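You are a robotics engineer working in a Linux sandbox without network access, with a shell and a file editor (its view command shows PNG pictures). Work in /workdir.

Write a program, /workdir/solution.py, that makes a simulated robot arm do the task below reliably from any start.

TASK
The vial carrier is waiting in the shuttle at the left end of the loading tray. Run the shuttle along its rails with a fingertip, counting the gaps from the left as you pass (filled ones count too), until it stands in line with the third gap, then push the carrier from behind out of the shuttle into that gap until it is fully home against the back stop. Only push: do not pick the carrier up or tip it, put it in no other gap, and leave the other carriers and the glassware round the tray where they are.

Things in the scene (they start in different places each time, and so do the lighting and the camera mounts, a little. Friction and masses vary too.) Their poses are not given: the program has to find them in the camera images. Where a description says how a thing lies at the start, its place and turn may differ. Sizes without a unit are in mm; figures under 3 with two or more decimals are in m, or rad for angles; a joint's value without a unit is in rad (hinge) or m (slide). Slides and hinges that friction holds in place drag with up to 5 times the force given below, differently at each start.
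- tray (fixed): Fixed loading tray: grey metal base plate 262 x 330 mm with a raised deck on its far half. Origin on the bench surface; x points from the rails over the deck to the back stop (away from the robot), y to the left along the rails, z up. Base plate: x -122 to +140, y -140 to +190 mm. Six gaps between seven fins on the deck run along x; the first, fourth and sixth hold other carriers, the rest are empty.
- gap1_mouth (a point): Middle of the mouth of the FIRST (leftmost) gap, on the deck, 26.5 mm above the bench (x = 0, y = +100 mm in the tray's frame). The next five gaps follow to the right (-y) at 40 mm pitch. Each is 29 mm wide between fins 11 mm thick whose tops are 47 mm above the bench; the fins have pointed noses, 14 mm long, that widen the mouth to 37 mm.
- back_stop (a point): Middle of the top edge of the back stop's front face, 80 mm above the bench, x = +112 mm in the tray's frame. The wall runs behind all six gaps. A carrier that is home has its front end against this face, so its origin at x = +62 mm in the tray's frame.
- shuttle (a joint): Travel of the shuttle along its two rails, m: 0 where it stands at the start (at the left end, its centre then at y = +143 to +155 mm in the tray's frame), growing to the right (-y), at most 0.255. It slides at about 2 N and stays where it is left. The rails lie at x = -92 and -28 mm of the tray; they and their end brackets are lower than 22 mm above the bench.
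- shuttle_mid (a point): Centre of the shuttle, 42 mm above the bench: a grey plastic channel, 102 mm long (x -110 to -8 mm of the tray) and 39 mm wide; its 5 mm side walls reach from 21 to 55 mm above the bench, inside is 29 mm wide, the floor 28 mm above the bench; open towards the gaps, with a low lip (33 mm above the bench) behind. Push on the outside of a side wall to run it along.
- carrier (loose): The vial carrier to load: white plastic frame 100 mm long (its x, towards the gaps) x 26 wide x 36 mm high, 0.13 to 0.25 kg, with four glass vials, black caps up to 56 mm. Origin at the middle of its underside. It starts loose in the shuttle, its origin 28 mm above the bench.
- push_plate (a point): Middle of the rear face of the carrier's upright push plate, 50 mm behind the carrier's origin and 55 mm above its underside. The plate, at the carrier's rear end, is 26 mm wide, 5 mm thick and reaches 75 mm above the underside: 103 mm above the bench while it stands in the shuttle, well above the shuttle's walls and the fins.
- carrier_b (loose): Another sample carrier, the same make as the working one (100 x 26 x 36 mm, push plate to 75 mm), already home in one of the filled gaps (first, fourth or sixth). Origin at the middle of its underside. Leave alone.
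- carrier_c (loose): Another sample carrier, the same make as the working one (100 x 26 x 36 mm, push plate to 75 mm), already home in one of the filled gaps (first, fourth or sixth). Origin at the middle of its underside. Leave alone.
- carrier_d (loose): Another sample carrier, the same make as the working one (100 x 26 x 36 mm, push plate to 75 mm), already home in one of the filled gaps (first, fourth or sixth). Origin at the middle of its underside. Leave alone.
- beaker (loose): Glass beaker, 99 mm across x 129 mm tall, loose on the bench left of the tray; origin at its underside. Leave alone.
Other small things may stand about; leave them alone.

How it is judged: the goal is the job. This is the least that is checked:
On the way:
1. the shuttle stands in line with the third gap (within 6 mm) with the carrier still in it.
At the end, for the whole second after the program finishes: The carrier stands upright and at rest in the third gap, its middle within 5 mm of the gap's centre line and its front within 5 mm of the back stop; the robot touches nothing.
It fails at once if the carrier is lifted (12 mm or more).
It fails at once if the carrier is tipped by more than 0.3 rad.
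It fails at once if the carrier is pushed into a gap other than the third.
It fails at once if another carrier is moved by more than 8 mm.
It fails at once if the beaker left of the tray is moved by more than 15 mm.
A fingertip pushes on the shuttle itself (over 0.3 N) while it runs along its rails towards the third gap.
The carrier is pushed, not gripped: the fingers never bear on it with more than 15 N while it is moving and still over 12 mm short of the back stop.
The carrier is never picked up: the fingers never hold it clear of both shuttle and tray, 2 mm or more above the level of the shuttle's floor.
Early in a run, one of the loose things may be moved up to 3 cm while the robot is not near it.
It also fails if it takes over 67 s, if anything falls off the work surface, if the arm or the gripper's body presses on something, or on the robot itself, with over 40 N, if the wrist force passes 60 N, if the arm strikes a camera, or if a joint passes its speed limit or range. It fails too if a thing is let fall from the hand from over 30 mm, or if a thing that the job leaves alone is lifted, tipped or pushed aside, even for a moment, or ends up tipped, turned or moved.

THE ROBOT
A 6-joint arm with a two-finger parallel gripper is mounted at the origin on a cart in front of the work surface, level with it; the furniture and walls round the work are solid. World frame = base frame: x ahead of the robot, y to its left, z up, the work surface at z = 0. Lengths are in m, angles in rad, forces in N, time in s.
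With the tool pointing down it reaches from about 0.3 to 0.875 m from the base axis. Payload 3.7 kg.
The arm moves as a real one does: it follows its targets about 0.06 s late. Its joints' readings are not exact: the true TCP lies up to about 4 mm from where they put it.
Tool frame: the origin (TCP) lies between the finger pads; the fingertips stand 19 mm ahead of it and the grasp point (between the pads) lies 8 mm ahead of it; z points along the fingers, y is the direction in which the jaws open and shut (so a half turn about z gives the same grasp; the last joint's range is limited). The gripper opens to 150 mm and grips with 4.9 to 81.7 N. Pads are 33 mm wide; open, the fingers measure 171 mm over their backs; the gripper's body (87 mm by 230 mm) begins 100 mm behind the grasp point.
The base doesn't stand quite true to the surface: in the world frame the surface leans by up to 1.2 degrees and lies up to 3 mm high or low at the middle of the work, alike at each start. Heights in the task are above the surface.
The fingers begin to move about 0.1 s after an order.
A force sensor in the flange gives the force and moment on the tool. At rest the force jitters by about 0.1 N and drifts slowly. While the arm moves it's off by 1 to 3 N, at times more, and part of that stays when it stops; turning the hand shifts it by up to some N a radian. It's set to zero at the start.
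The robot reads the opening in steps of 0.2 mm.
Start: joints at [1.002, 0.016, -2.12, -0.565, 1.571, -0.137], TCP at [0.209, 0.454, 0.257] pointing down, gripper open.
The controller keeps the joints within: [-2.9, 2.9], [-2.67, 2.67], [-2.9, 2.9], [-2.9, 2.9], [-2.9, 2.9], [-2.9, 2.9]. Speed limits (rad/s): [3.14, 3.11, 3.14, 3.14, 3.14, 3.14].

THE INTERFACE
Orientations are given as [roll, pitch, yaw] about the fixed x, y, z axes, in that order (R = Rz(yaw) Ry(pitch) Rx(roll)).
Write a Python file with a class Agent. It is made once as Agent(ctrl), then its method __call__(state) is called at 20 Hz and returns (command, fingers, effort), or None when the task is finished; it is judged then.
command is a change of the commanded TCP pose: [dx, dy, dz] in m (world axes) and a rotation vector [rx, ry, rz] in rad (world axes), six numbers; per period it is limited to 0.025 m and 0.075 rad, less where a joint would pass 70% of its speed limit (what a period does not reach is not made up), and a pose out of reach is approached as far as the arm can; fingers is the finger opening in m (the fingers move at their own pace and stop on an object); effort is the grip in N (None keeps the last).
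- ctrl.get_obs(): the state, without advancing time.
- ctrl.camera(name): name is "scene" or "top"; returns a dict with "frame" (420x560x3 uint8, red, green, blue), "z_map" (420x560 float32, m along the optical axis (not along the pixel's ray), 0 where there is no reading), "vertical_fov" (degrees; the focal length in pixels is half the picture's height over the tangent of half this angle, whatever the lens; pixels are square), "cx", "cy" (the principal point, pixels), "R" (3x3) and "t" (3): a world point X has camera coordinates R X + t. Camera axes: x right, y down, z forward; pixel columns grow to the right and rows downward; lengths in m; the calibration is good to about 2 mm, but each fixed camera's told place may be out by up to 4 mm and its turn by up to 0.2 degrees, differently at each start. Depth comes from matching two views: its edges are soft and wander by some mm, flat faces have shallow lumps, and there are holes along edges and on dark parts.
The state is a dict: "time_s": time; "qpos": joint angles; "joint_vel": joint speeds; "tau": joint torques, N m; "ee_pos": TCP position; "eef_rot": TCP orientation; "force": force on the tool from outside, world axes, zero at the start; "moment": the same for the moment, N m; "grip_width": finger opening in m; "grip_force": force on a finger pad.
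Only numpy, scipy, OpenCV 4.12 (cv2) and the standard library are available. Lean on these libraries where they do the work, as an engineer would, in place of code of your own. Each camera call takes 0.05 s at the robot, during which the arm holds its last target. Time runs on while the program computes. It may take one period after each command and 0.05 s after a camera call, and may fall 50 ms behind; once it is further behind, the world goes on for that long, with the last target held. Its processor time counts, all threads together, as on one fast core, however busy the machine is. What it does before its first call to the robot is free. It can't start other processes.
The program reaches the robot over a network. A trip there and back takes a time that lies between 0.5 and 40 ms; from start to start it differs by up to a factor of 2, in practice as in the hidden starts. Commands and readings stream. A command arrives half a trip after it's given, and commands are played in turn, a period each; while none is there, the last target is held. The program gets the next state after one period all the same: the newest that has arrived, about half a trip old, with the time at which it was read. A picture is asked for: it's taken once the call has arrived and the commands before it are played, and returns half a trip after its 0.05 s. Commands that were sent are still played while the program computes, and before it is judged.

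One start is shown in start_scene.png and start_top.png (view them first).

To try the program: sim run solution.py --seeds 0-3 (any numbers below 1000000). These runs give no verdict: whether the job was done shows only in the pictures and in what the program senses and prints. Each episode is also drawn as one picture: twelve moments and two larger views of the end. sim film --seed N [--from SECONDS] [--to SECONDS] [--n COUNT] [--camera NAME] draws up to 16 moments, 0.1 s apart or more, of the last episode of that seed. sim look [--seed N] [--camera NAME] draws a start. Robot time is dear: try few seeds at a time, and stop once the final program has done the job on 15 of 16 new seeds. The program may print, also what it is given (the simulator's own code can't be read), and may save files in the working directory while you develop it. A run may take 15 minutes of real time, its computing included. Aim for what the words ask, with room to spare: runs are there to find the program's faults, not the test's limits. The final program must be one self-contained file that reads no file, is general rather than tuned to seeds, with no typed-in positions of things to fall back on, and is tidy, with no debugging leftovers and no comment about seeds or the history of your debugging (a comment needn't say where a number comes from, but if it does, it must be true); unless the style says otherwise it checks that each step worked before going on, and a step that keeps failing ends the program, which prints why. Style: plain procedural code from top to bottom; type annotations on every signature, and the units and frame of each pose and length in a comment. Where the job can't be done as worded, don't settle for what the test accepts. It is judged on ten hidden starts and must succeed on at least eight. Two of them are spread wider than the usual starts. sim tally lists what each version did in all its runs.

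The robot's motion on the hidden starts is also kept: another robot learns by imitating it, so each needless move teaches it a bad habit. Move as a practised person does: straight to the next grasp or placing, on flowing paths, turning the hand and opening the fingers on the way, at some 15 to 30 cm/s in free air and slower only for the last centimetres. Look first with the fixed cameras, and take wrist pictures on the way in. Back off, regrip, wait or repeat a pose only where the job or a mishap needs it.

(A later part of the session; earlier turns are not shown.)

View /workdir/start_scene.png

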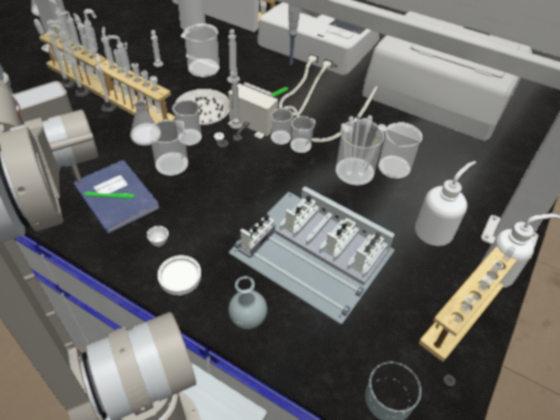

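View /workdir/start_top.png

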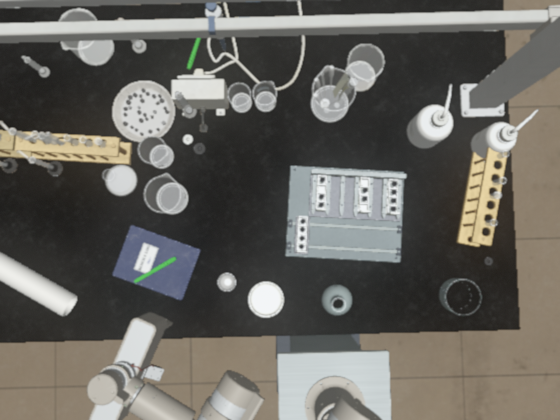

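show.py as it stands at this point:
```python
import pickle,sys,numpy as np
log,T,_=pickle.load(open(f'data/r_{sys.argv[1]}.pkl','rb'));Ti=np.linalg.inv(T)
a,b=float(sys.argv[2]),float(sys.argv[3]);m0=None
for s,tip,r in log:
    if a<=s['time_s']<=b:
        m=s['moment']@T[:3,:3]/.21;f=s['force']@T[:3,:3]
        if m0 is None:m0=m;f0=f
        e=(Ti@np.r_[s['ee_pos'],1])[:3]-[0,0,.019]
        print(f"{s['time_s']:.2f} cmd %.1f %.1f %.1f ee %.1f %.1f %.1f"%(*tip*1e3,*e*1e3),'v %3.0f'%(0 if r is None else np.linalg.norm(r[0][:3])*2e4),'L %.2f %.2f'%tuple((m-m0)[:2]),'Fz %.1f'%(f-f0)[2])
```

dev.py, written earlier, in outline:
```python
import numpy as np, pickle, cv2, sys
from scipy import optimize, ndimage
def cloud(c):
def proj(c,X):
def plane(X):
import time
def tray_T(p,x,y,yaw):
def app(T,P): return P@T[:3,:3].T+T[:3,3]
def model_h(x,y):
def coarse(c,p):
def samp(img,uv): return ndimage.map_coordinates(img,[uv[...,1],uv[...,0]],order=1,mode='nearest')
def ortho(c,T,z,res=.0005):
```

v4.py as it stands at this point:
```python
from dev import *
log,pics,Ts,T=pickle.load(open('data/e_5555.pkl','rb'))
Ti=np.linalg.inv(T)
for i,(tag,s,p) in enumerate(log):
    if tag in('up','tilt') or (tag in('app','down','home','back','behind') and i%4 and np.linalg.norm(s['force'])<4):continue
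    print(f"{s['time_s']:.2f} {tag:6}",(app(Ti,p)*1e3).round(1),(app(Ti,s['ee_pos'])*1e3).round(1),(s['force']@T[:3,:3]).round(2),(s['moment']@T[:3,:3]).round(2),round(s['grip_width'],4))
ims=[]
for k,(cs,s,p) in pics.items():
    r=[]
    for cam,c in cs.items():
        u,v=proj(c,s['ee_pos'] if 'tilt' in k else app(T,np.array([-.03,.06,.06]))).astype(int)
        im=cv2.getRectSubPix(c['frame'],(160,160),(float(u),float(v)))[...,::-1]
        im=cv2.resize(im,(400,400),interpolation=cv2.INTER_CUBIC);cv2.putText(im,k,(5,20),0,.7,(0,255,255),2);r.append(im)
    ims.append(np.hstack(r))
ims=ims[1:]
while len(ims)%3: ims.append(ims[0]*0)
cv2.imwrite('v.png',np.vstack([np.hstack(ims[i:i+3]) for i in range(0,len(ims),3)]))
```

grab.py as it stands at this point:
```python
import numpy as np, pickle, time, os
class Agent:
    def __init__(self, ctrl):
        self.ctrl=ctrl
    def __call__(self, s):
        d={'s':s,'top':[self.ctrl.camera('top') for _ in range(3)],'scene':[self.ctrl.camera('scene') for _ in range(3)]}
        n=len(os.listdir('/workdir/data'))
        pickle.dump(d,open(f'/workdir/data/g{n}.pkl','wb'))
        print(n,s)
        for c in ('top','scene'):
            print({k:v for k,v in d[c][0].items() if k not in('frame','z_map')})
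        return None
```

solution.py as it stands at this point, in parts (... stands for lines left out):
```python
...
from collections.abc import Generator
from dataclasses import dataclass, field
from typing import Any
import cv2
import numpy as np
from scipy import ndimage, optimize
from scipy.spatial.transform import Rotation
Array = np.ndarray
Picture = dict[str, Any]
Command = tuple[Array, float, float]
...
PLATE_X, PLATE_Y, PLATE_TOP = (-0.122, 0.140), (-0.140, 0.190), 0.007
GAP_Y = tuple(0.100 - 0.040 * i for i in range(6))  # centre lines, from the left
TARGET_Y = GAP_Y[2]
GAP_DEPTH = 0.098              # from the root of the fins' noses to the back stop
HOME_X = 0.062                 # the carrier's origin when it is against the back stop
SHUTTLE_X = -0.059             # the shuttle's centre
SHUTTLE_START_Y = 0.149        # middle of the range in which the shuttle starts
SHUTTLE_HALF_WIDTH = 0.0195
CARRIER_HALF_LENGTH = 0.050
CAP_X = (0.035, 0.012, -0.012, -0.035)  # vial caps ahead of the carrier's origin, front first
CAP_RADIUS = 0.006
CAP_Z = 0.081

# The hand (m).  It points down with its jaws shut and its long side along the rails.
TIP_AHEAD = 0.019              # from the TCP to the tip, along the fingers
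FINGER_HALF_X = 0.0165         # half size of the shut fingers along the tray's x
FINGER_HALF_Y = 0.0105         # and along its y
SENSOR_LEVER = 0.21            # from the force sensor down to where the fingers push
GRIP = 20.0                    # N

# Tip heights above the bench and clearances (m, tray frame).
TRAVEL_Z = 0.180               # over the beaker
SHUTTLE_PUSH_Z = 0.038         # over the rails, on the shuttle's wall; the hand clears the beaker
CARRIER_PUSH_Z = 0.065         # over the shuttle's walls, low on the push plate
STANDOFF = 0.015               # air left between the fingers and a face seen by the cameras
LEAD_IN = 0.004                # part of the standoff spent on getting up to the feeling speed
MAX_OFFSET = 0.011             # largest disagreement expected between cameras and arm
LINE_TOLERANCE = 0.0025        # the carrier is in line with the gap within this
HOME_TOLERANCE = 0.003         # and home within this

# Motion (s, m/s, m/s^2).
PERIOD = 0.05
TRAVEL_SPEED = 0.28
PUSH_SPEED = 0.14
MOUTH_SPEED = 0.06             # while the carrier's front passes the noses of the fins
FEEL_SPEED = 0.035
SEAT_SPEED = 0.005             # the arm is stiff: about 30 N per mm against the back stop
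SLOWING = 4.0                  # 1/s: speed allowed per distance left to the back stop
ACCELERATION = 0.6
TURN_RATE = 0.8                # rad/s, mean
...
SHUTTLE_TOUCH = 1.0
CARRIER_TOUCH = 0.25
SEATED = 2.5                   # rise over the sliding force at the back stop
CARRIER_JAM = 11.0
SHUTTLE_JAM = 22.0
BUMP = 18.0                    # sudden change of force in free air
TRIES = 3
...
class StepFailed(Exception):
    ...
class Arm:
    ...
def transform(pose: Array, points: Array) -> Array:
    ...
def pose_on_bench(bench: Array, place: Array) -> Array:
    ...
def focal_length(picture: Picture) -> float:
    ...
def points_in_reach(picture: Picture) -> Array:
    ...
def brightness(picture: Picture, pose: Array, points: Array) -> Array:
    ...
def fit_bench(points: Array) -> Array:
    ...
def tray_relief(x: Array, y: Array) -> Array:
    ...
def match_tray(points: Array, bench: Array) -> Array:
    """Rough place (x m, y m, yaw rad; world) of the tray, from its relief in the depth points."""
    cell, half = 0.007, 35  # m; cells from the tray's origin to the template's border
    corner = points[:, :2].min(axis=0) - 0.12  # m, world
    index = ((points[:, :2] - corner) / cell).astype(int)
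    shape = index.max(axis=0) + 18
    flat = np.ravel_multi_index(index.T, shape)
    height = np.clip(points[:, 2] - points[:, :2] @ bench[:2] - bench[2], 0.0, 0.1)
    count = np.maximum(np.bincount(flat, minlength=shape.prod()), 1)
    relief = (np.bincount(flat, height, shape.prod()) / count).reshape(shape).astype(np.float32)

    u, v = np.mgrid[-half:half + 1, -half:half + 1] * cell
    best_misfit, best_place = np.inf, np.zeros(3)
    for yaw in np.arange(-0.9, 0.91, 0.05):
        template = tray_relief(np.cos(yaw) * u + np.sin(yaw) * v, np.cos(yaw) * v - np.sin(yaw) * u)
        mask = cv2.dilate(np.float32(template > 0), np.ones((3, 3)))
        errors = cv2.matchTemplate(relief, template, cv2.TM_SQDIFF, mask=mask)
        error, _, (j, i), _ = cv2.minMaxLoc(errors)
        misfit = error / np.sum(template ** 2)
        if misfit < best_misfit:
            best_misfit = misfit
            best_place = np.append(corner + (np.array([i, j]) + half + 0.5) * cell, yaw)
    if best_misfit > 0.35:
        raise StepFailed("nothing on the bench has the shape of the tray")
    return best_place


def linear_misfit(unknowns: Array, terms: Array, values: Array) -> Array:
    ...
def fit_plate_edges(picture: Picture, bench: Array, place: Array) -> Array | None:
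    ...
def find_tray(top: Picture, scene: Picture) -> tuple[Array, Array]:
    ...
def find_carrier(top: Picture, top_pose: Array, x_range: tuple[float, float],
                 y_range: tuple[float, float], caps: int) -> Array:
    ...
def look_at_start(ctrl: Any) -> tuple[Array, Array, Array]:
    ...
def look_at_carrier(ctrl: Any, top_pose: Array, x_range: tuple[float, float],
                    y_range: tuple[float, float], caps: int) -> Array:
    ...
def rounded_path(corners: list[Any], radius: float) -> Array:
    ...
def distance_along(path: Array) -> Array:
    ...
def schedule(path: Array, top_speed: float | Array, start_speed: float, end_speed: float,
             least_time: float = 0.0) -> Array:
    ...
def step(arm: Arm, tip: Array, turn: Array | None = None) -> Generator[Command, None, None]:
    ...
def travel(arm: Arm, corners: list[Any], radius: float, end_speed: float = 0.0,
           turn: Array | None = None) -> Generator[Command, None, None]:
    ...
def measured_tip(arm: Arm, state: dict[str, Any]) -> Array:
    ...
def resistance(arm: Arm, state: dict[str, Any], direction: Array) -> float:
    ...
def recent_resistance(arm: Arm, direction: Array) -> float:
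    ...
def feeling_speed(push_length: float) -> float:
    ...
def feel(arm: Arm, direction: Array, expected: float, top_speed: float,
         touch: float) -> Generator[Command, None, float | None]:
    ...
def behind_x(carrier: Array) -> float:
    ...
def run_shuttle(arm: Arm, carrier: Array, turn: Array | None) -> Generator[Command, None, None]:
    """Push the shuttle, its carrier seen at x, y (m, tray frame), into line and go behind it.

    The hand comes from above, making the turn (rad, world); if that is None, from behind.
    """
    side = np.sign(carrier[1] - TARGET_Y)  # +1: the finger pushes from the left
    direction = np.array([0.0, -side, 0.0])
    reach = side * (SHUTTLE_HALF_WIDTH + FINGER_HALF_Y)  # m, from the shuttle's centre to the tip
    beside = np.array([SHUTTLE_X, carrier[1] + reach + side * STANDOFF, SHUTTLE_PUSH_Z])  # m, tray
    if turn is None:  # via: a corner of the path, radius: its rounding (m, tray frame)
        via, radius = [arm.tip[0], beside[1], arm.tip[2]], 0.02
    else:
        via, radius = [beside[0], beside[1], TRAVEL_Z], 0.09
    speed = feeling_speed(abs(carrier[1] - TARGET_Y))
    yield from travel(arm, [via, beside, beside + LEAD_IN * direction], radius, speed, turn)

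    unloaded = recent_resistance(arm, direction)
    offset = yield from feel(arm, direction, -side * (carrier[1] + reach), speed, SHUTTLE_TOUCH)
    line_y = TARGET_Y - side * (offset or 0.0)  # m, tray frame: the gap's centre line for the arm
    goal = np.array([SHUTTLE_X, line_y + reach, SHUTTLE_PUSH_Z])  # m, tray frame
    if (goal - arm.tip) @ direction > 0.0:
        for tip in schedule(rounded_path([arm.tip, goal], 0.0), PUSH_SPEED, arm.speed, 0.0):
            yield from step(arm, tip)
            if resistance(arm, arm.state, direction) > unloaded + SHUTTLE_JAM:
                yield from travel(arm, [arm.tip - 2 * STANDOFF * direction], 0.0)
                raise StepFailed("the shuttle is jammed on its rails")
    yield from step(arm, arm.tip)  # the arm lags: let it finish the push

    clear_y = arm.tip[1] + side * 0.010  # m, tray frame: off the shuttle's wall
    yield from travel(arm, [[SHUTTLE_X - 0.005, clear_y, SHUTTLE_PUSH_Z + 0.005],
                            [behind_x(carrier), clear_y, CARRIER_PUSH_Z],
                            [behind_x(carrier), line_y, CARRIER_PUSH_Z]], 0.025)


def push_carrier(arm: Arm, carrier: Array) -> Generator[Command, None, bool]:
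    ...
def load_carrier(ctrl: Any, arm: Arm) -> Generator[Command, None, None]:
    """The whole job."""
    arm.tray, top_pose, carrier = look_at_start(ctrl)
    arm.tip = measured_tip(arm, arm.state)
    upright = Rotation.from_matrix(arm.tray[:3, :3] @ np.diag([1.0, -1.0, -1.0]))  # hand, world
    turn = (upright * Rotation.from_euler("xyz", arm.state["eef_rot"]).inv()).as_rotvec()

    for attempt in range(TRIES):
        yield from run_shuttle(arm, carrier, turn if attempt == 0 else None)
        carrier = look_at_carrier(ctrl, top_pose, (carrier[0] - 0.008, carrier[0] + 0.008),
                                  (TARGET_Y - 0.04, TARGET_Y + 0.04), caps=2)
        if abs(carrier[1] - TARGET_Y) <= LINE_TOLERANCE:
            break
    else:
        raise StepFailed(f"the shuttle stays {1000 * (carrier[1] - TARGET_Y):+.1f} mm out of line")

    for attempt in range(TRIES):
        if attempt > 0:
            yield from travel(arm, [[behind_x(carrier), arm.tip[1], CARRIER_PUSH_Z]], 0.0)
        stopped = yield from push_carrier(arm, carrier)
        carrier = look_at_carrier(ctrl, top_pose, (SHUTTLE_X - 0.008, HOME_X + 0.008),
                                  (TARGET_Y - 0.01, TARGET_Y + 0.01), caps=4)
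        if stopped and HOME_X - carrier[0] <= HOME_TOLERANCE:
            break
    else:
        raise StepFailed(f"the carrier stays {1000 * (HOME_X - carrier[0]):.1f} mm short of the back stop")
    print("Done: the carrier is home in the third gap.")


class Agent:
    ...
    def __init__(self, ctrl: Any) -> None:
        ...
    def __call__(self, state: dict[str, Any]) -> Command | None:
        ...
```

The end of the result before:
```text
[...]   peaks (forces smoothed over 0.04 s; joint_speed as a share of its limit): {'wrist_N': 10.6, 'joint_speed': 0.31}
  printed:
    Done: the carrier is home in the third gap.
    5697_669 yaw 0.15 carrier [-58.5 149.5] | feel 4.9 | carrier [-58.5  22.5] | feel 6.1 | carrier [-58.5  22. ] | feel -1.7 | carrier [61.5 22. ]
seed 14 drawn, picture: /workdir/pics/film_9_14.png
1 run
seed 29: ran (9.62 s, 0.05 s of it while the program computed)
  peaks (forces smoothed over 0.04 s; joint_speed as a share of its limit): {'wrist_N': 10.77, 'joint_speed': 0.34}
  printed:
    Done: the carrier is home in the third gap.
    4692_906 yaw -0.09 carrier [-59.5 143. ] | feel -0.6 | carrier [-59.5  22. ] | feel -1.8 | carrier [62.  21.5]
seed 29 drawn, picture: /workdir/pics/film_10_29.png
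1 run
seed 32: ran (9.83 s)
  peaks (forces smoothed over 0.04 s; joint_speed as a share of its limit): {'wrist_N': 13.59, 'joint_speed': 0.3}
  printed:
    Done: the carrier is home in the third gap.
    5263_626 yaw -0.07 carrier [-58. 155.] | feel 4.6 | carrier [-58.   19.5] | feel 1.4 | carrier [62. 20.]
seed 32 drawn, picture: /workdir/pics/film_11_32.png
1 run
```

```bash
cd /workdir; python3 show.py 5697_669 2.2 4.6; echo; python3 show.py 4692_906 2.1 4.3; cat > v5.py <<'E'
import pickle,sys,glob,numpy as np,cv2,solution as S
rows=[]
for n in sys.argv[1:]:
    log,T,P=pickle.load(open(f'data/r_{n}.pkl','rb'));r=[]
    for top,a in (P[0],P[1],P[-1]):
        x,y=np.mgrid[.14:-.13:-.0005,.2:-.15:-.0005]
        v=np.clip(S.brightness(top,a[0],np.dstack([x,y,x*0+.06])),0,255).astype('u1');v=cv2.cvtColor(v,cv2.COLOR_GRAY2BGR)
        for yy in(.0005,.0395): v[::4,int((.2-yy)/.0005)]=(0,0,255)
        r.append(v)
    rows.append(np.hstack(r))
cv2.imwrite('v.png',np.vstack(rows))
E
python3 v5.py 5697_669 4692_906 5263_626
```

View /workdir/v.png

View /workdir/pics/film_9_14.png

```text
2.21 cmd -59.0 194.5 47.5 ee -59.3 192.9 62.6 v 121 L 0.00 0.00 Fz 0.0
2.26 cmd -59.0 194.5 43.0 ee -59.3 192.9 54.6 v  91 L 0.03 -0.08 Fz 0.0
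2.31 cmd -59.0 194.2 40.0 ee -59.2 192.9 48.2 v  60 L -0.02 -0.11 Fz 0.2
2.36 cmd -59.0 192.7 38.5 ee -59.2 192.9 43.4 v  43 L -0.05 -0.14 Fz -0.6
2.41 cmd -59.0 190.5 38.0 ee -59.1 192.8 40.2 v  45 L 0.03 -0.09 Fz -0.3
2.46 cmd -59.0 188.8 38.0 ee -59.1 192.5 38.6 v  35 L 0.26 -0.03 Fz -0.6
2.51 cmd -59.0 187.0 38.0 ee -58.9 191.1 38.3 v  35 L 0.12 -0.01 Fz 0.3
2.56 cmd -59.0 185.2 38.0 ee -58.8 189.4 38.4 v  35 L 0.04 -0.03 Fz 0.0
2.61 cmd -59.0 183.5 38.0 ee -58.6 187.6 38.7 v  35 L 0.03 -0.05 Fz 0.4
2.66 cmd -59.0 181.8 38.0 ee -58.5 185.8 39.0 v  35 L -0.07 -0.03 Fz -0.3
2.71 cmd -59.0 180.0 38.0 ee -58.4 184.1 39.2 v  35 L -0.10 -0.10 Fz 0.2
2.76 cmd -59.0 178.2 38.0 ee -58.4 182.4 39.2 v  35 L -0.06 -0.05 Fz 0.0
2.81 cmd -59.0 176.5 38.0 ee -58.4 180.6 39.1 v  35 L -0.09 -0.05 Fz 0.3
2.86 cmd -59.0 174.8 38.0 ee -58.5 178.9 39.0 v  35 L -0.07 -0.12 Fz -0.3
2.91 cmd -59.0 173.0 38.0 ee -58.5 177.1 39.0 v  35 L -0.14 -0.07 Fz -0.4
2.96 cmd -59.0 171.2 38.0 ee -58.6 175.4 38.9 v  35 L -0.03 -0.04 Fz 0.1
3.01 cmd -59.0 169.5 38.0 ee -58.6 173.9 38.9 v  35 L 6.60 -0.59 Fz -0.1
3.06 cmd -59.0 166.9 38.0 ee -58.6 173.3 38.9 v  51 L 7.32 -2.15 Fz -3.5
3.11 cmd -59.0 162.8 38.0 ee -58.6 171.7 38.9 v  82 L 6.99 -1.21 Fz -2.4
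3.16 cmd -59.0 157.1 38.0 ee -58.7 169.5 38.9 v 114 L 7.51 -0.74 Fz -1.0
3.21 cmd -59.0 150.1 38.0 ee -58.7 166.1 38.9 v 140 L 7.78 -0.50 Fz -1.0
3.26 cmd -59.0 143.0 38.0 ee -58.7 161.0 38.9 v 143 L 7.88 -0.13 Fz -1.2
3.31 cmd -59.0 135.9 38.0 ee -58.8 154.5 38.9 v 143 L 7.68 0.22 Fz 1.4
3.36 cmd -59.0 128.7 38.0 ee -58.8 147.2 38.9 v 143 L 7.44 0.72 Fz 1.0
3.41 cmd -59.0 121.6 38.0 ee -58.8 139.7 38.9 v 143 L 7.26 1.48 Fz 1.5
3.46 cmd -59.0 114.4 38.0 ee -58.9 132.4 38.9 v 143 L 7.22 2.32 Fz 2.5
3.51 cmd -59.0 107.3 38.0 ee -58.9 125.2 38.9 v 143 L 7.21 3.18 Fz 2.9
3.56 cmd -59.0 100.2 38.0 ee -58.9 118.0 38.9 v 143 L 7.22 3.95 Fz 4.1
3.61 cmd -59.0 93.0 38.0 ee -59.0 110.8 38.9 v 143 L 7.19 4.70 Fz 4.9
3.66 cmd -59.0 85.9 38.0 ee -59.0 103.7 38.9 v 143 L 7.12 5.45 Fz 5.0
3.71 cmd -59.0 78.7 38.0 ee -59.0 96.6 38.9 v 143 L 7.14 5.27 Fz 4.9
3.76 cmd -59.0 71.6 38.0 ee -59.0 89.4 38.9 v 143 L 7.16 5.36 Fz 5.9
3.81 cmd -59.0 64.5 38.0 ee -59.0 82.3 38.9 v 143 L 7.16 5.46 Fz 5.1
3.86 cmd -59.0 57.6 38.0 ee -59.1 75.1 38.8 v 138 L 7.09 5.42 Fz 5.1
3.91 cmd -59.0 52.1 38.0 ee -59.1 68.0 38.8 v 109 L 6.98 5.40 Fz 5.2
3.96 cmd -59.0 48.2 38.0 ee -59.1 61.0 38.8 v  78 L 6.59 5.11 Fz 5.6
4.01 cmd -59.0 45.9 38.0 ee -59.1 55.0 38.8 v  46 L 6.23 4.98 Fz 5.5
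4.06 cmd -59.0 45.1 38.0 ee -59.1 50.5 38.7 v  16 L 5.93 4.90 Fz 4.3
4.11 cmd -59.0 45.1 38.0 ee -59.0 47.6 38.7 v   0 L 5.76 4.84 Fz 4.7
4.16 cmd -59.3 45.8 38.3 ee -59.1 46.4 38.7 v  16 L 5.84 5.23 Fz 5.2
4.21 cmd -60.4 47.6 39.3 ee -59.1 46.2 38.7 v  47 L 5.61 4.38 Fz 4.4
4.26 cmd -62.7 50.3 40.9 ee -59.2 46.3 38.9 v  78 L 2.49 -1.20 Fz -2.7
4.31 cmd -66.6 53.1 43.0 ee -59.7 46.6 39.8 v 105 L -0.41 -0.28 Fz -0.7
4.36 cmd -71.5 54.7 45.0 ee -61.3 48.8 41.4 v 111 L -0.23 -0.44 Fz -0.7
4.41 cmd -77.7 55.1 47.0 ee -64.6 51.7 43.4 v 129 L 0.07 -0.49 Fz -1.3
4.46 cmd -85.3 55.1 49.2 ee -69.9 54.2 45.4 v 159 L 0.34 -0.23 Fz -0.7
4.51 cmd -94.4 55.1 51.8 ee -76.2 55.4 47.5 v 190 L 0.25 -0.24 Fz 0.6
4.56 cmd -104.7 55.1 54.8 ee -83.5 55.9 49.7 v 215 L -0.11 -0.44 Fz -0.0

2.11 cmd -59.0 186.2 38.4 ee -58.7 186.4 42.6 v  42 L 0.00 0.00 Fz 0.0
2.16 cmd -59.0 184.0 38.0 ee -58.7 186.3 39.7 v  45 L 0.21 0.09 Fz 1.0
2.21 cmd -59.0 182.2 38.0 ee -58.8 185.7 38.4 v  35 L 0.31 0.07 Fz 1.1
2.26 cmd -59.0 180.5 38.0 ee -58.8 184.2 38.3 v  35 L 0.15 -0.04 Fz 1.1
2.31 cmd -59.0 178.8 38.0 ee -58.9 182.4 38.3 v  35 L -0.03 0.19 Fz 1.0
2.36 cmd -59.0 177.0 38.0 ee -58.8 180.7 38.7 v  35 L 0.01 0.14 Fz 1.2
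2.41 cmd -59.0 175.2 38.0 ee -58.7 179.1 39.0 v  35 L 0.03 0.09 Fz 1.1
2.46 cmd -59.0 173.5 38.0 ee -58.6 177.4 39.2 v  35 L 0.01 0.04 Fz 1.0
2.51 cmd -59.0 171.8 38.0 ee -58.5 175.7 39.2 v  35 L 0.02 0.07 Fz 1.5
2.56 cmd -59.0 170.0 38.0 ee -58.6 174.0 39.1 v  35 L -0.00 0.13 Fz 1.6
2.61 cmd -59.0 168.2 38.0 ee -58.7 173.2 39.3 v  35 L 8.04 -3.45 Fz -3.9
2.66 cmd -59.0 165.7 38.0 ee -58.7 171.9 39.3 v  52 L 8.35 -1.90 Fz -2.3
2.71 cmd -59.0 161.5 38.0 ee -58.7 170.2 39.3 v  83 L 8.52 -1.48 Fz -2.9
2.76 cmd -59.0 155.8 38.0 ee -58.7 167.9 39.3 v 114 L 8.98 -1.81 Fz -3.7
2.81 cmd -59.0 148.8 38.0 ee -58.7 164.2 39.3 v 140 L 9.34 -1.81 Fz -3.4
2.86 cmd -59.0 141.6 38.0 ee -58.8 158.8 39.3 v 143 L 9.51 -1.82 Fz -3.1
2.91 cmd -59.0 134.5 38.0 ee -58.8 152.0 39.3 v 143 L 9.22 -1.76 Fz -2.5
2.96 cmd -59.0 127.3 38.0 ee -58.9 144.5 39.3 v 143 L 9.00 -1.65 Fz -2.7
3.01 cmd -59.0 120.2 38.0 ee -58.9 137.1 39.3 v 143 L 8.88 -1.22 Fz -1.6
3.06 cmd -59.0 113.0 38.0 ee -58.9 129.8 39.2 v 143 L 8.88 -0.69 Fz -0.6
3.11 cmd -59.0 105.8 38.0 ee -59.0 122.7 39.2 v 143 L 8.85 -0.10 Fz -1.2
3.16 cmd -59.0 98.7 38.0 ee -59.0 115.5 39.2 v 143 L 8.93 0.36 Fz -0.2
3.21 cmd -59.0 91.5 38.0 ee -59.0 108.4 39.2 v 143 L 8.86 0.83 Fz 0.4
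3.26 cmd -59.0 84.3 38.0 ee -59.1 101.3 39.2 v 143 L 8.81 1.32 Fz 0.1
3.31 cmd -59.0 77.2 38.0 ee -59.1 94.1 39.2 v 143 L 8.80 1.76 Fz 0.4
3.36 cmd -59.0 70.0 38.0 ee -59.2 87.0 39.2 v 143 L 8.80 2.24 Fz 1.5
3.41 cmd -59.0 63.1 38.0 ee -59.2 79.8 39.1 v 138 L 8.74 2.70 Fz 1.4
3.46 cmd -59.0 57.6 38.0 ee -59.2 72.7 39.1 v 110 L 8.67 3.18 Fz 2.5
3.51 cmd -59.0 53.7 38.0 ee -59.3 65.9 39.1 v  78 L 8.08 3.34 Fz 4.3
3.56 cmd -59.0 51.4 38.0 ee -59.3 60.1 39.1 v  47 L 7.64 3.58 Fz 5.3
3.61 cmd -59.0 50.6 38.0 ee -59.3 55.8 39.1 v  16 L 7.33 4.28 Fz 7.1
3.66 cmd -59.0 50.6 38.0 ee -59.3 53.2 39.1 v   0 L 7.05 4.84 Fz 7.0
3.71 cmd -59.3 51.2 38.3 ee -59.3 52.2 39.1 v  15 L 7.15 5.37 Fz 6.5
3.76 cmd -60.3 52.8 39.2 ee -59.3 52.2 39.1 v  43 L 6.73 4.89 Fz 4.1
3.81 cmd -62.3 55.4 40.7 ee -59.3 52.2 39.3 v  72 L 3.66 -0.68 Fz -1.4
3.86 cmd -65.9 58.2 42.7 ee -59.8 52.6 40.0 v  98 L -0.32 -0.17 Fz 0.6
3.91 cmd -70.4 60.0 44.6 ee -61.4 54.8 41.4 v 105 L -0.08 -0.20 Fz 0.9
3.96 cmd -76.0 60.6 46.4 ee -64.5 57.7 43.5 v 118 L 0.19 -0.16 Fz 0.4
4.01 cmd -82.9 60.6 48.4 ee -68.9 60.1 45.9 v 144 L 0.40 -0.29 Fz 1.2
4.06 cmd -91.2 60.6 50.8 ee -75.1 61.1 47.7 v 173 L 0.24 -0.05 Fz 0.6
4.11 cmd -100.9 60.6 53.5 ee -82.5 61.2 49.5 v 201 L 0.14 -0.17 Fz 1.7
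4.16 cmd -110.5 60.6 56.3 ee -91.0 61.1 51.6 v 199 L 0.01 -0.10 Fz 1.5
4.21 cmd -118.7 60.5 58.6 ee -100.7 60.9 54.1 v 171 L 0.06 0.13 Fz 1.1
4.26 cmd -125.4 59.6 60.6 ee -110.6 60.7 56.7 v 142 L 0.09 0.27 Fz 3.2
```

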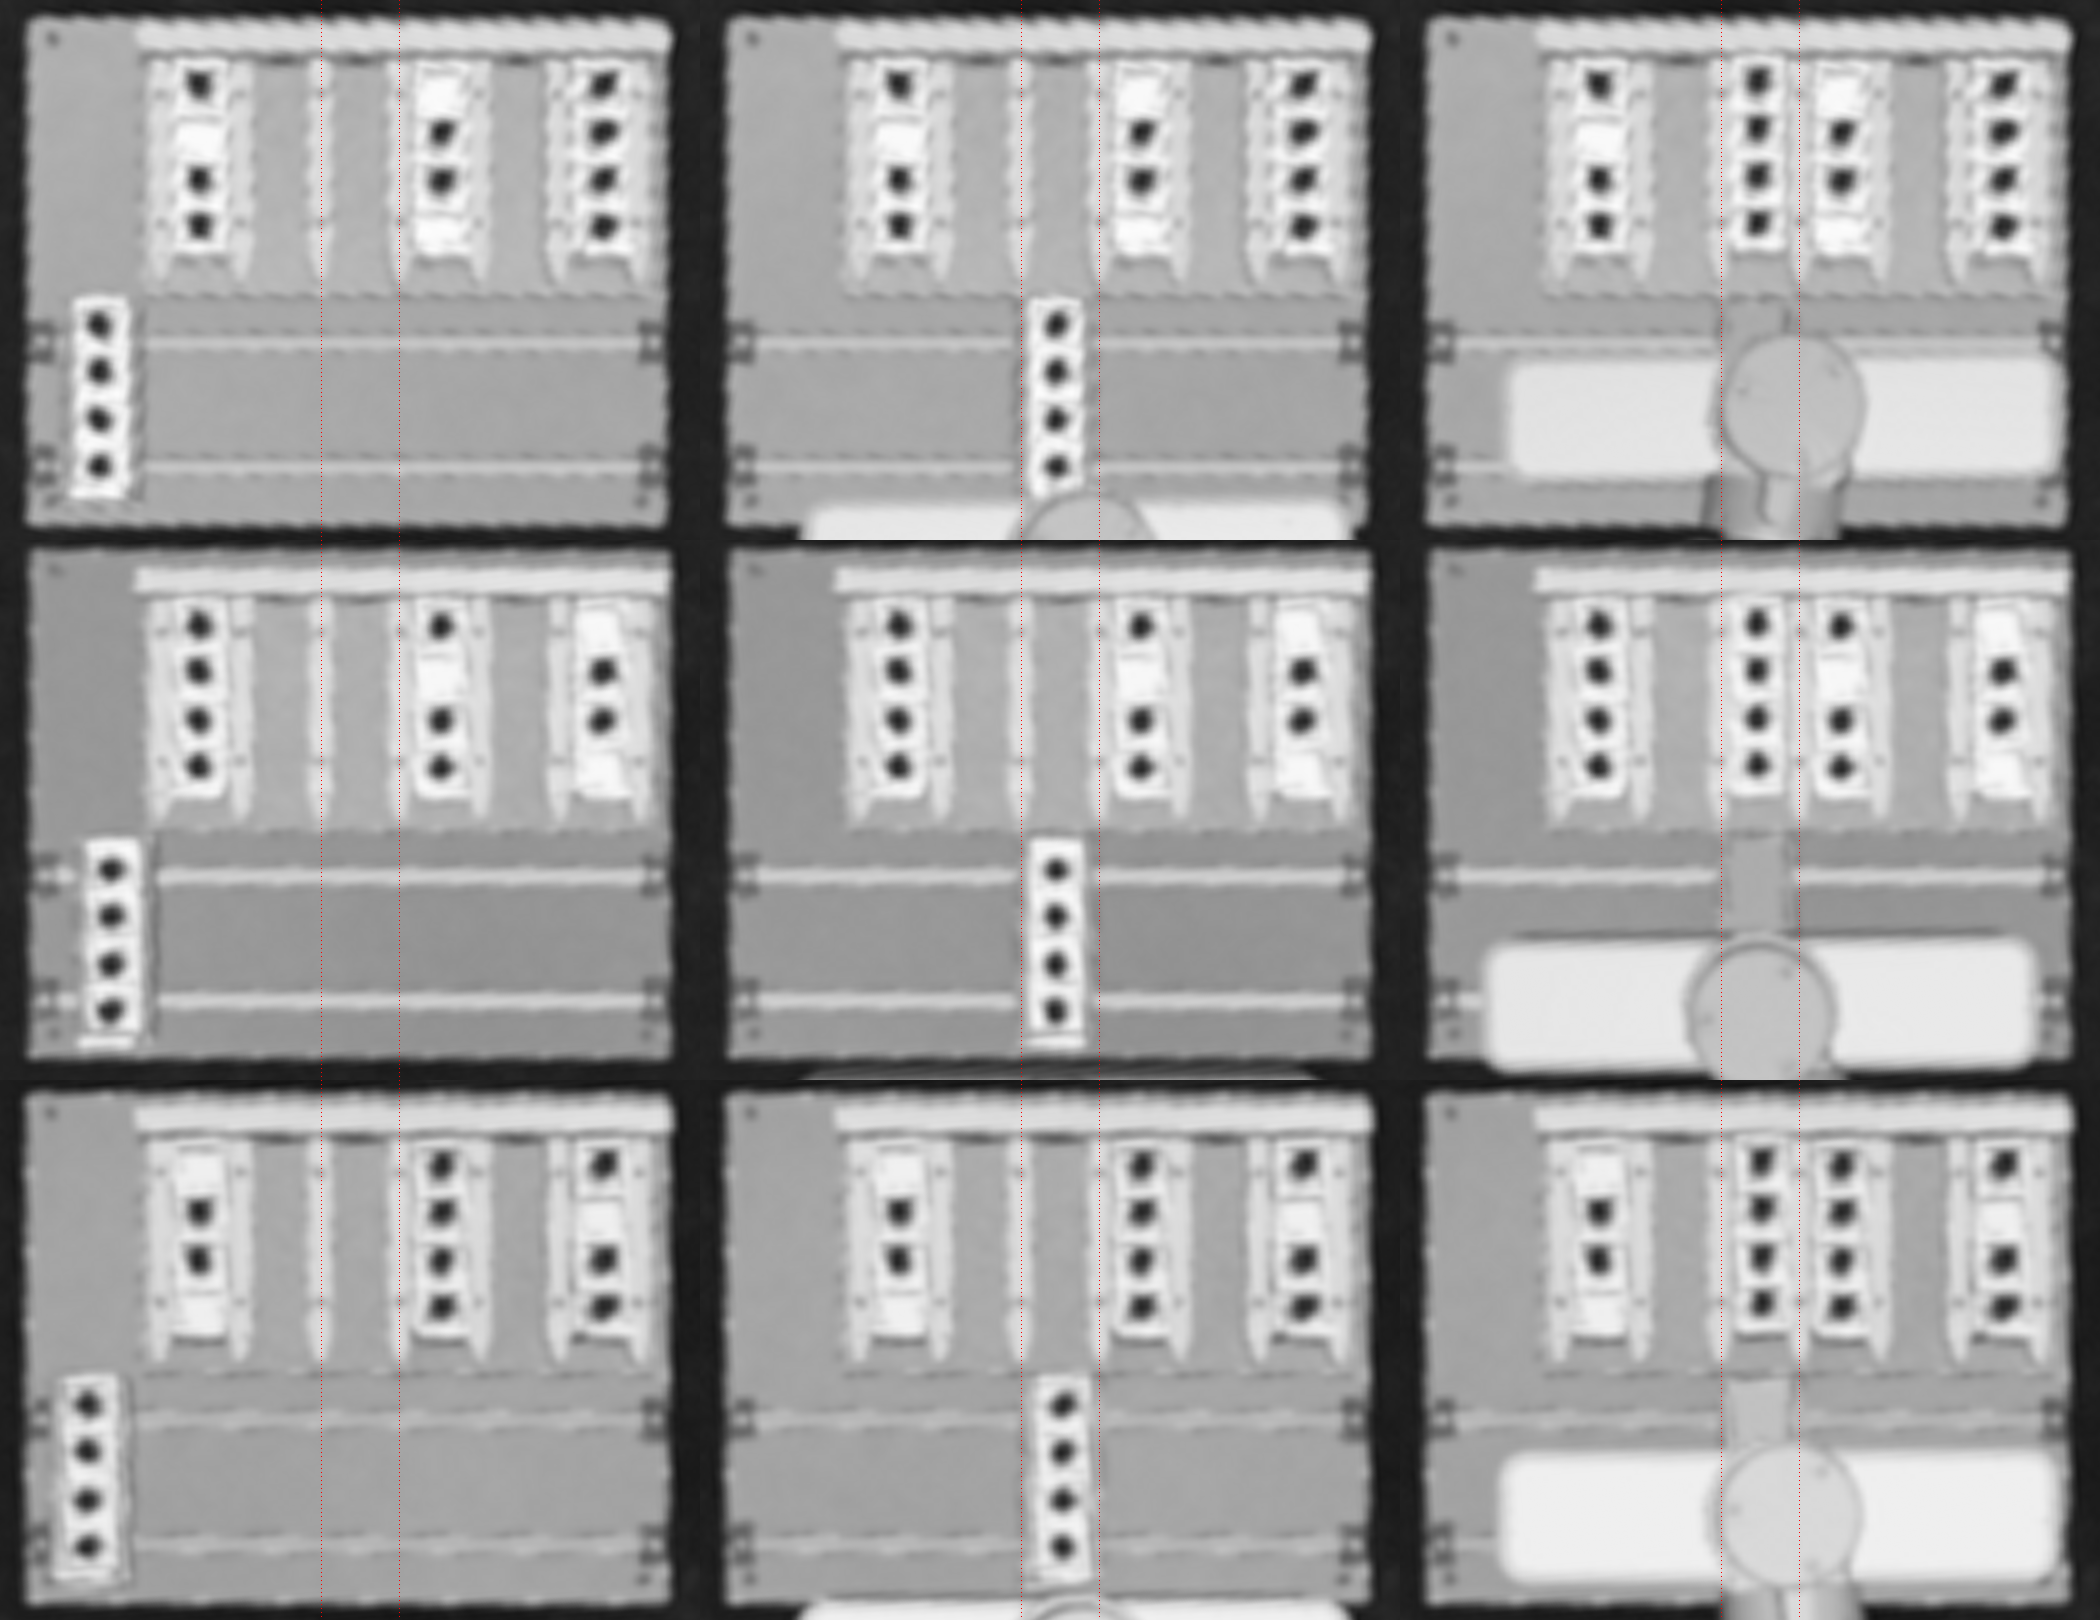

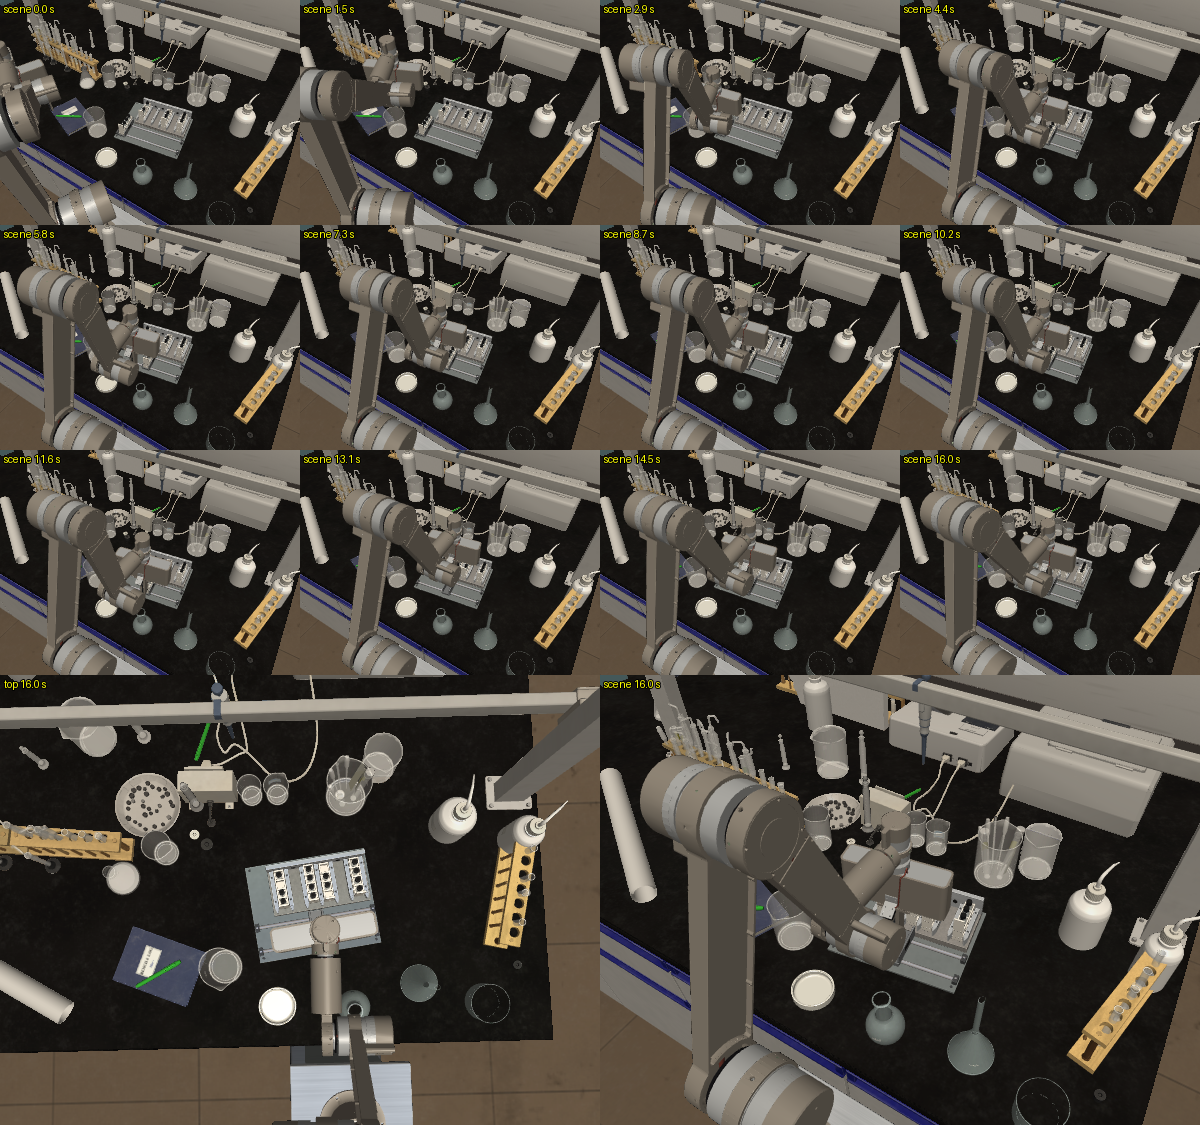

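```bash
cd /workdir; cat > ana.py <<'E'
import pickle,sys,glob,os,numpy as np,cv2,solution as S
om=cv2.minMaxLoc;last=[]
def mm(a):
    r=om(a);last.append(r);return r
cv2.minMaxLoc=mm
for f in sorted(glob.glob('data/r_*.pkl'),key=os.path.getmtime)[int(sys.argv[1]):]:
    log,T,P=pickle.load(open(f,'rb'));Ti=np.linalg.inv(T)
    e=np.array([(Ti@np.r_[s['ee_pos'],1])[:3]-[0,0,.019] for s,_,_ in log])*1e3;c=np.array([t for _,t,_ in log])*1e3
    m=np.array([s['moment']@T[:3,:3]/.21 for s,_,_ in log]);t=np.array([s['time_s'] for s,_,_ in log])
    i0=np.argmax(c[:,2]<38.01);m-=np.median(m[i0-3:i0+3],0);i=i0+np.argmax(m[i0:,0]>1);j=i+np.argmax(c[i:,2]>38.01)
    cs=[];sc=[]
    for top,a in P: cs.append(S.find_carrier(top,*a)*1e3);sc.append(last[-1][1])
    pts=S.points_in_reach(P[0][0]);last.clear();S.match_tray(pts,S.fit_bench(pts));mis=min(l[0] for l in last)/np.sum(S.tray_relief(*(np.mgrid[-35:36,-35:36]*.007))**2)
    k=np.argmax(np.where(np.arange(len(c))>j,c[:,0],-1e3));v=np.linalg.norm(c[k]-c[k-1])*20
    mid=(e[i,1]+e[i-1,1])/2
    print(f[7:-4].ljust(11),'drag %.1f'%m[i+1,0],'ee-cmd end %.1f'%(e[j:j+3,1].min()-c[j-1,1]),'touch step %.1f'%(e[i-1,1]-e[i,1]),'ee travel-cam travel %.1f'%(mid-e[j:j+3,1].min()-(cs[0][1]-cs[1][1])),'line %.1f'%(cs[1][1]-20),'home',cs[-1].round(1),'seat v %.0f F %.1f'%(v,m[k:k+5,1].max()),'midpush %.1f'%m[j+12:k-6,1].max(),'scores',np.round(sc,2),'mis %.2f'%mis,'T %.1f'%t[-1])
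E
python3 ana.py 0
```

```text
Traceback (most recent call last):
  File "/workdir/ana.py", line 12, in <module>
    for top,a in P: cs.append(S.find_carrier(top,*a)*1e3);sc.append(last[-1][1])
                              ~~~~~~~~~~~~~~^^^^^^^^
TypeError: find_carrier() missing 1 required positional argument: 'caps'
```

```bash
cd /workdir; sed -i 's/for top,a in P: cs.append(S.find_carrier(top,\*a)/for top,a in P: cs.append(S.find_carrier(top,*(a if len(a)==4 else (*a,2 if abs(a[1][1]-a[1][0]-.016)<1e-6 else 4)))/' ana.py; python3 ana.py 0
```

```text
5847_-187   drag 4.0 ee-cmd end -0.7 touch step 1.6 ee travel-cam travel 1.2 line 0.5 home [62.  21.5] seat v 5 F 7.7 midpush 1.6 scores [0.98 0.96 0.95] mis 0.17 T 8.8
5652_0      drag 2.2 ee-cmd end -0.5 touch step 1.3 ee travel-cam travel 0.5 line 0.0 home [62.  20.5] seat v 5 F 8.9 midpush 0.8 scores [0.97 0.97 0.97] mis 0.14 T 9.5
5697_669    drag 7.3 ee-cmd end 1.1 touch step 1.5 ee travel-cam travel 1.4 line 2.5 home [61.5 22. ] seat v 5 F 8.3 midpush 2.1 scores [0.98 0.98 0.98 0.97] mis 0.13 T 14.6
4692_906    drag 8.2 ee-cmd end 1.6 touch step 0.8 ee travel-cam travel 0.4 line 2.0 home [62.  21.5] seat v 5 F 8.0 midpush 1.0 scores [0.97 0.98 0.98] mis 0.17 T 8.3
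5263_626    drag 4.1 ee-cmd end -0.5 touch step 1.1 ee travel-cam travel -0.0 line -0.5 home [62. 20.] seat v 5 F 9.8 midpush 1.5 scores [0.97 0.97 0.96] mis 0.17 T 8.5
```

```bash
cd /workdir; python3 - <<'E'
s=open('solution.py').read()
def rep(a,b):
    global s
    assert s.count(a)==1,a
    s=s.replace(a,b)
rep("GRIP = 20.0 ","SIDE_GIVE = 0.0002             # m/N: how far a sideways load leaves the fingers behind\nGRIP = 20.0 ")
rep("LINE_TOLERANCE = 0.0025 ","LINE_TOLERANCE = 0.0032 ")
rep("best_misfit > 0.35","best_misfit > 0.45")
rep('''    goal = np.array([SHUTTLE_X, line_y + reach, SHUTTLE_PUSH_Z])  # m, tray frame
''','''    give = SIDE_GIVE * np.clip(resistance(arm, arm.state, direction) - unloaded, 0.0, SHUTTLE_JAM)  # m
    goal = np.array([SHUTTLE_X, line_y + reach, SHUTTLE_PUSH_Z]) + give * direction  # m, tray frame
''')
rep('''    print("Done: the carrier is home in the third gap.")''','''    print(f"Done: the carrier is in the third gap, seen {1000 * (HOME_X - carrier[0]):+.1f} mm from "
          f"the back stop and {1000 * (carrier[1] - TARGET_Y):+.1f} mm from the centre line.")''')
rep('''        if abs(carrier[1] - TARGET_Y) <= LINE_TOLERANCE:
''','''        print(f"The shuttle holds the carrier {1000 * (carrier[1] - TARGET_Y):+.1f} mm from the gap's line.")
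        if abs(carrier[1] - TARGET_Y) <= LINE_TOLERANCE:
''')
rep('''f"the shuttle stays {1000 * (carrier[1] - TARGET_Y):+.1f} mm out of line"''','''"the shuttle does not come into line with the third gap"''')
rep('''f"the carrier stays {1000 * (HOME_X - carrier[0]):.1f} mm short of the back stop"''','''f"the carrier will not seat, {1000 * (HOME_X - carrier[0]):.1f} mm from the back stop"''')
open('solution.py','w').write(s)
E
cat > t3.py <<'E'
from dev import *
from scipy.spatial.transform import Rotation as Rot
log,pics,Ts,T=pickle.load(open('data/e_5555.pkl','rb'))
out=[]
for k,ax in(('tilt',1),('tilt2',0)):
    cs,s,p=pics[k];c=cs['top'];X=cloud(c)[c['z_map']>0];X=X[X[:,2]>.27]
    L=(X-s['ee_pos'])@Rot.from_euler('xyz',s['eef_rot']).as_matrix()*1e3
    print(k,[(b,int(19-np.percentile(L[m,2],99))) for b in range(-130,130,10) if (m:=(L[:,ax]>=b)&(L[:,ax]<b+10)&(L[:,2]>-200)).sum()>8])
for n in range(4):
    d=pickle.load(open(f'data/g{n}.pkl','rb'));c=d['scene'][0];X=cloud(c)[c['z_map']>0];p=plane(X);H=X[:,2]-X[:,:2]@p[:2]-p[2]
    for nm,xy in(('flask',(.27,-.03)),('funnel',(.33,-.19))):
        m=(np.linalg.norm(X[:,:2]-xy,axis=1)<.06)&(H<.3);print(n,nm,np.sort(H[m])[-3].round(3),X[m][H[m].argmax()].round(3))
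E
python3 t3.py
cat > inj.py <<'E'

_feel2=feel;_n=[0]
def feel(*a):
    r=yield from _feel2(*a);_n[0]+=1
    if _n[0]==1: return r+0.006      # overshoot the shuttle
    if a[1][0]>0 and 'cut' not in _n: _n.append('cut');return r-0.016   # stop the carrier short
    return r
E
cat solution.py wrap_tail.py inj.py > trial.py; sim run trial.py --seeds 3
```

```text
tilt [(-130, -322), (-120, -308), (-110, -301), (-100, -304), (-90, -306), (-80, -304), (-70, -309), (-60, -307), (-50, -309), (-40, -318), (-30, -309), (-20, -303), (-10, -310), (0, -309), (10, -307), (20, -323), (30, -322), (40, -303), (50, -309), (60, -374), (70, -299), (80, -299), (90, -300), (100, -328), (110, -324), (120, -305)]
tilt2 [(-130, -371), (-120, -369), (-110, -308), (-100, -406), (-90, -324), (-80, -322), (-70, -316), (-60, -314), (-50, -344), (-40, -301), (-30, -290), (-20, -318), (-10, -303), (0, -320), (10, -335), (20, -377), (30, -390), (40, -314), (50, -318), (60, -353), (70, -364), (80, -307), (90, -315), (100, -320), (110, -320), (120, -307)]
0 flask 0.131 [ 0.291 -0.019  0.125]
0 funnel 0.007 [ 0.349 -0.242 -0.004]
1 flask 0.132 [ 0.285 -0.019  0.13 ]
1 funnel 0.193 [ 0.357 -0.195  0.191]
2 flask 0.132 [ 0.297 -0.022  0.13 ]
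2 funnel 0.007 [ 0.369 -0.154  0.003]
3 flask 0.13 [ 0.287 -0.02   0.131]
3 funnel 0.007 [ 0.383 -0.186  0.003]
seed 3: ran (20.18 s, 0.07 s of it while the program computed)
  peaks (forces smoothed over 0.04 s; joint_speed as a share of its limit): {'wrist_N': 7.23, 'joint_speed': 0.3}
  printed:
    The shuttle holds the carrier -5.0 mm from the gap's line.
    The shuttle holds the carrier +1.0 mm from the gap's line.
    Done: the carrier is in the third gap, seen +0.5 mm from the back stop and +2.0 mm from the centre line.
    5627_437 yaw 0.04 carrier [-58.  147.5] | feel -1.9 | carrier [-58.  15.] | feel -0.8 | carrier [-58.  21.] | feel -1.6 | carrier [55.  21.5] | feel -0.9 | carrier [61.5 22. ]
seed 3 drawn, picture: /workdir/pics/film_12_3.png
1 run
```

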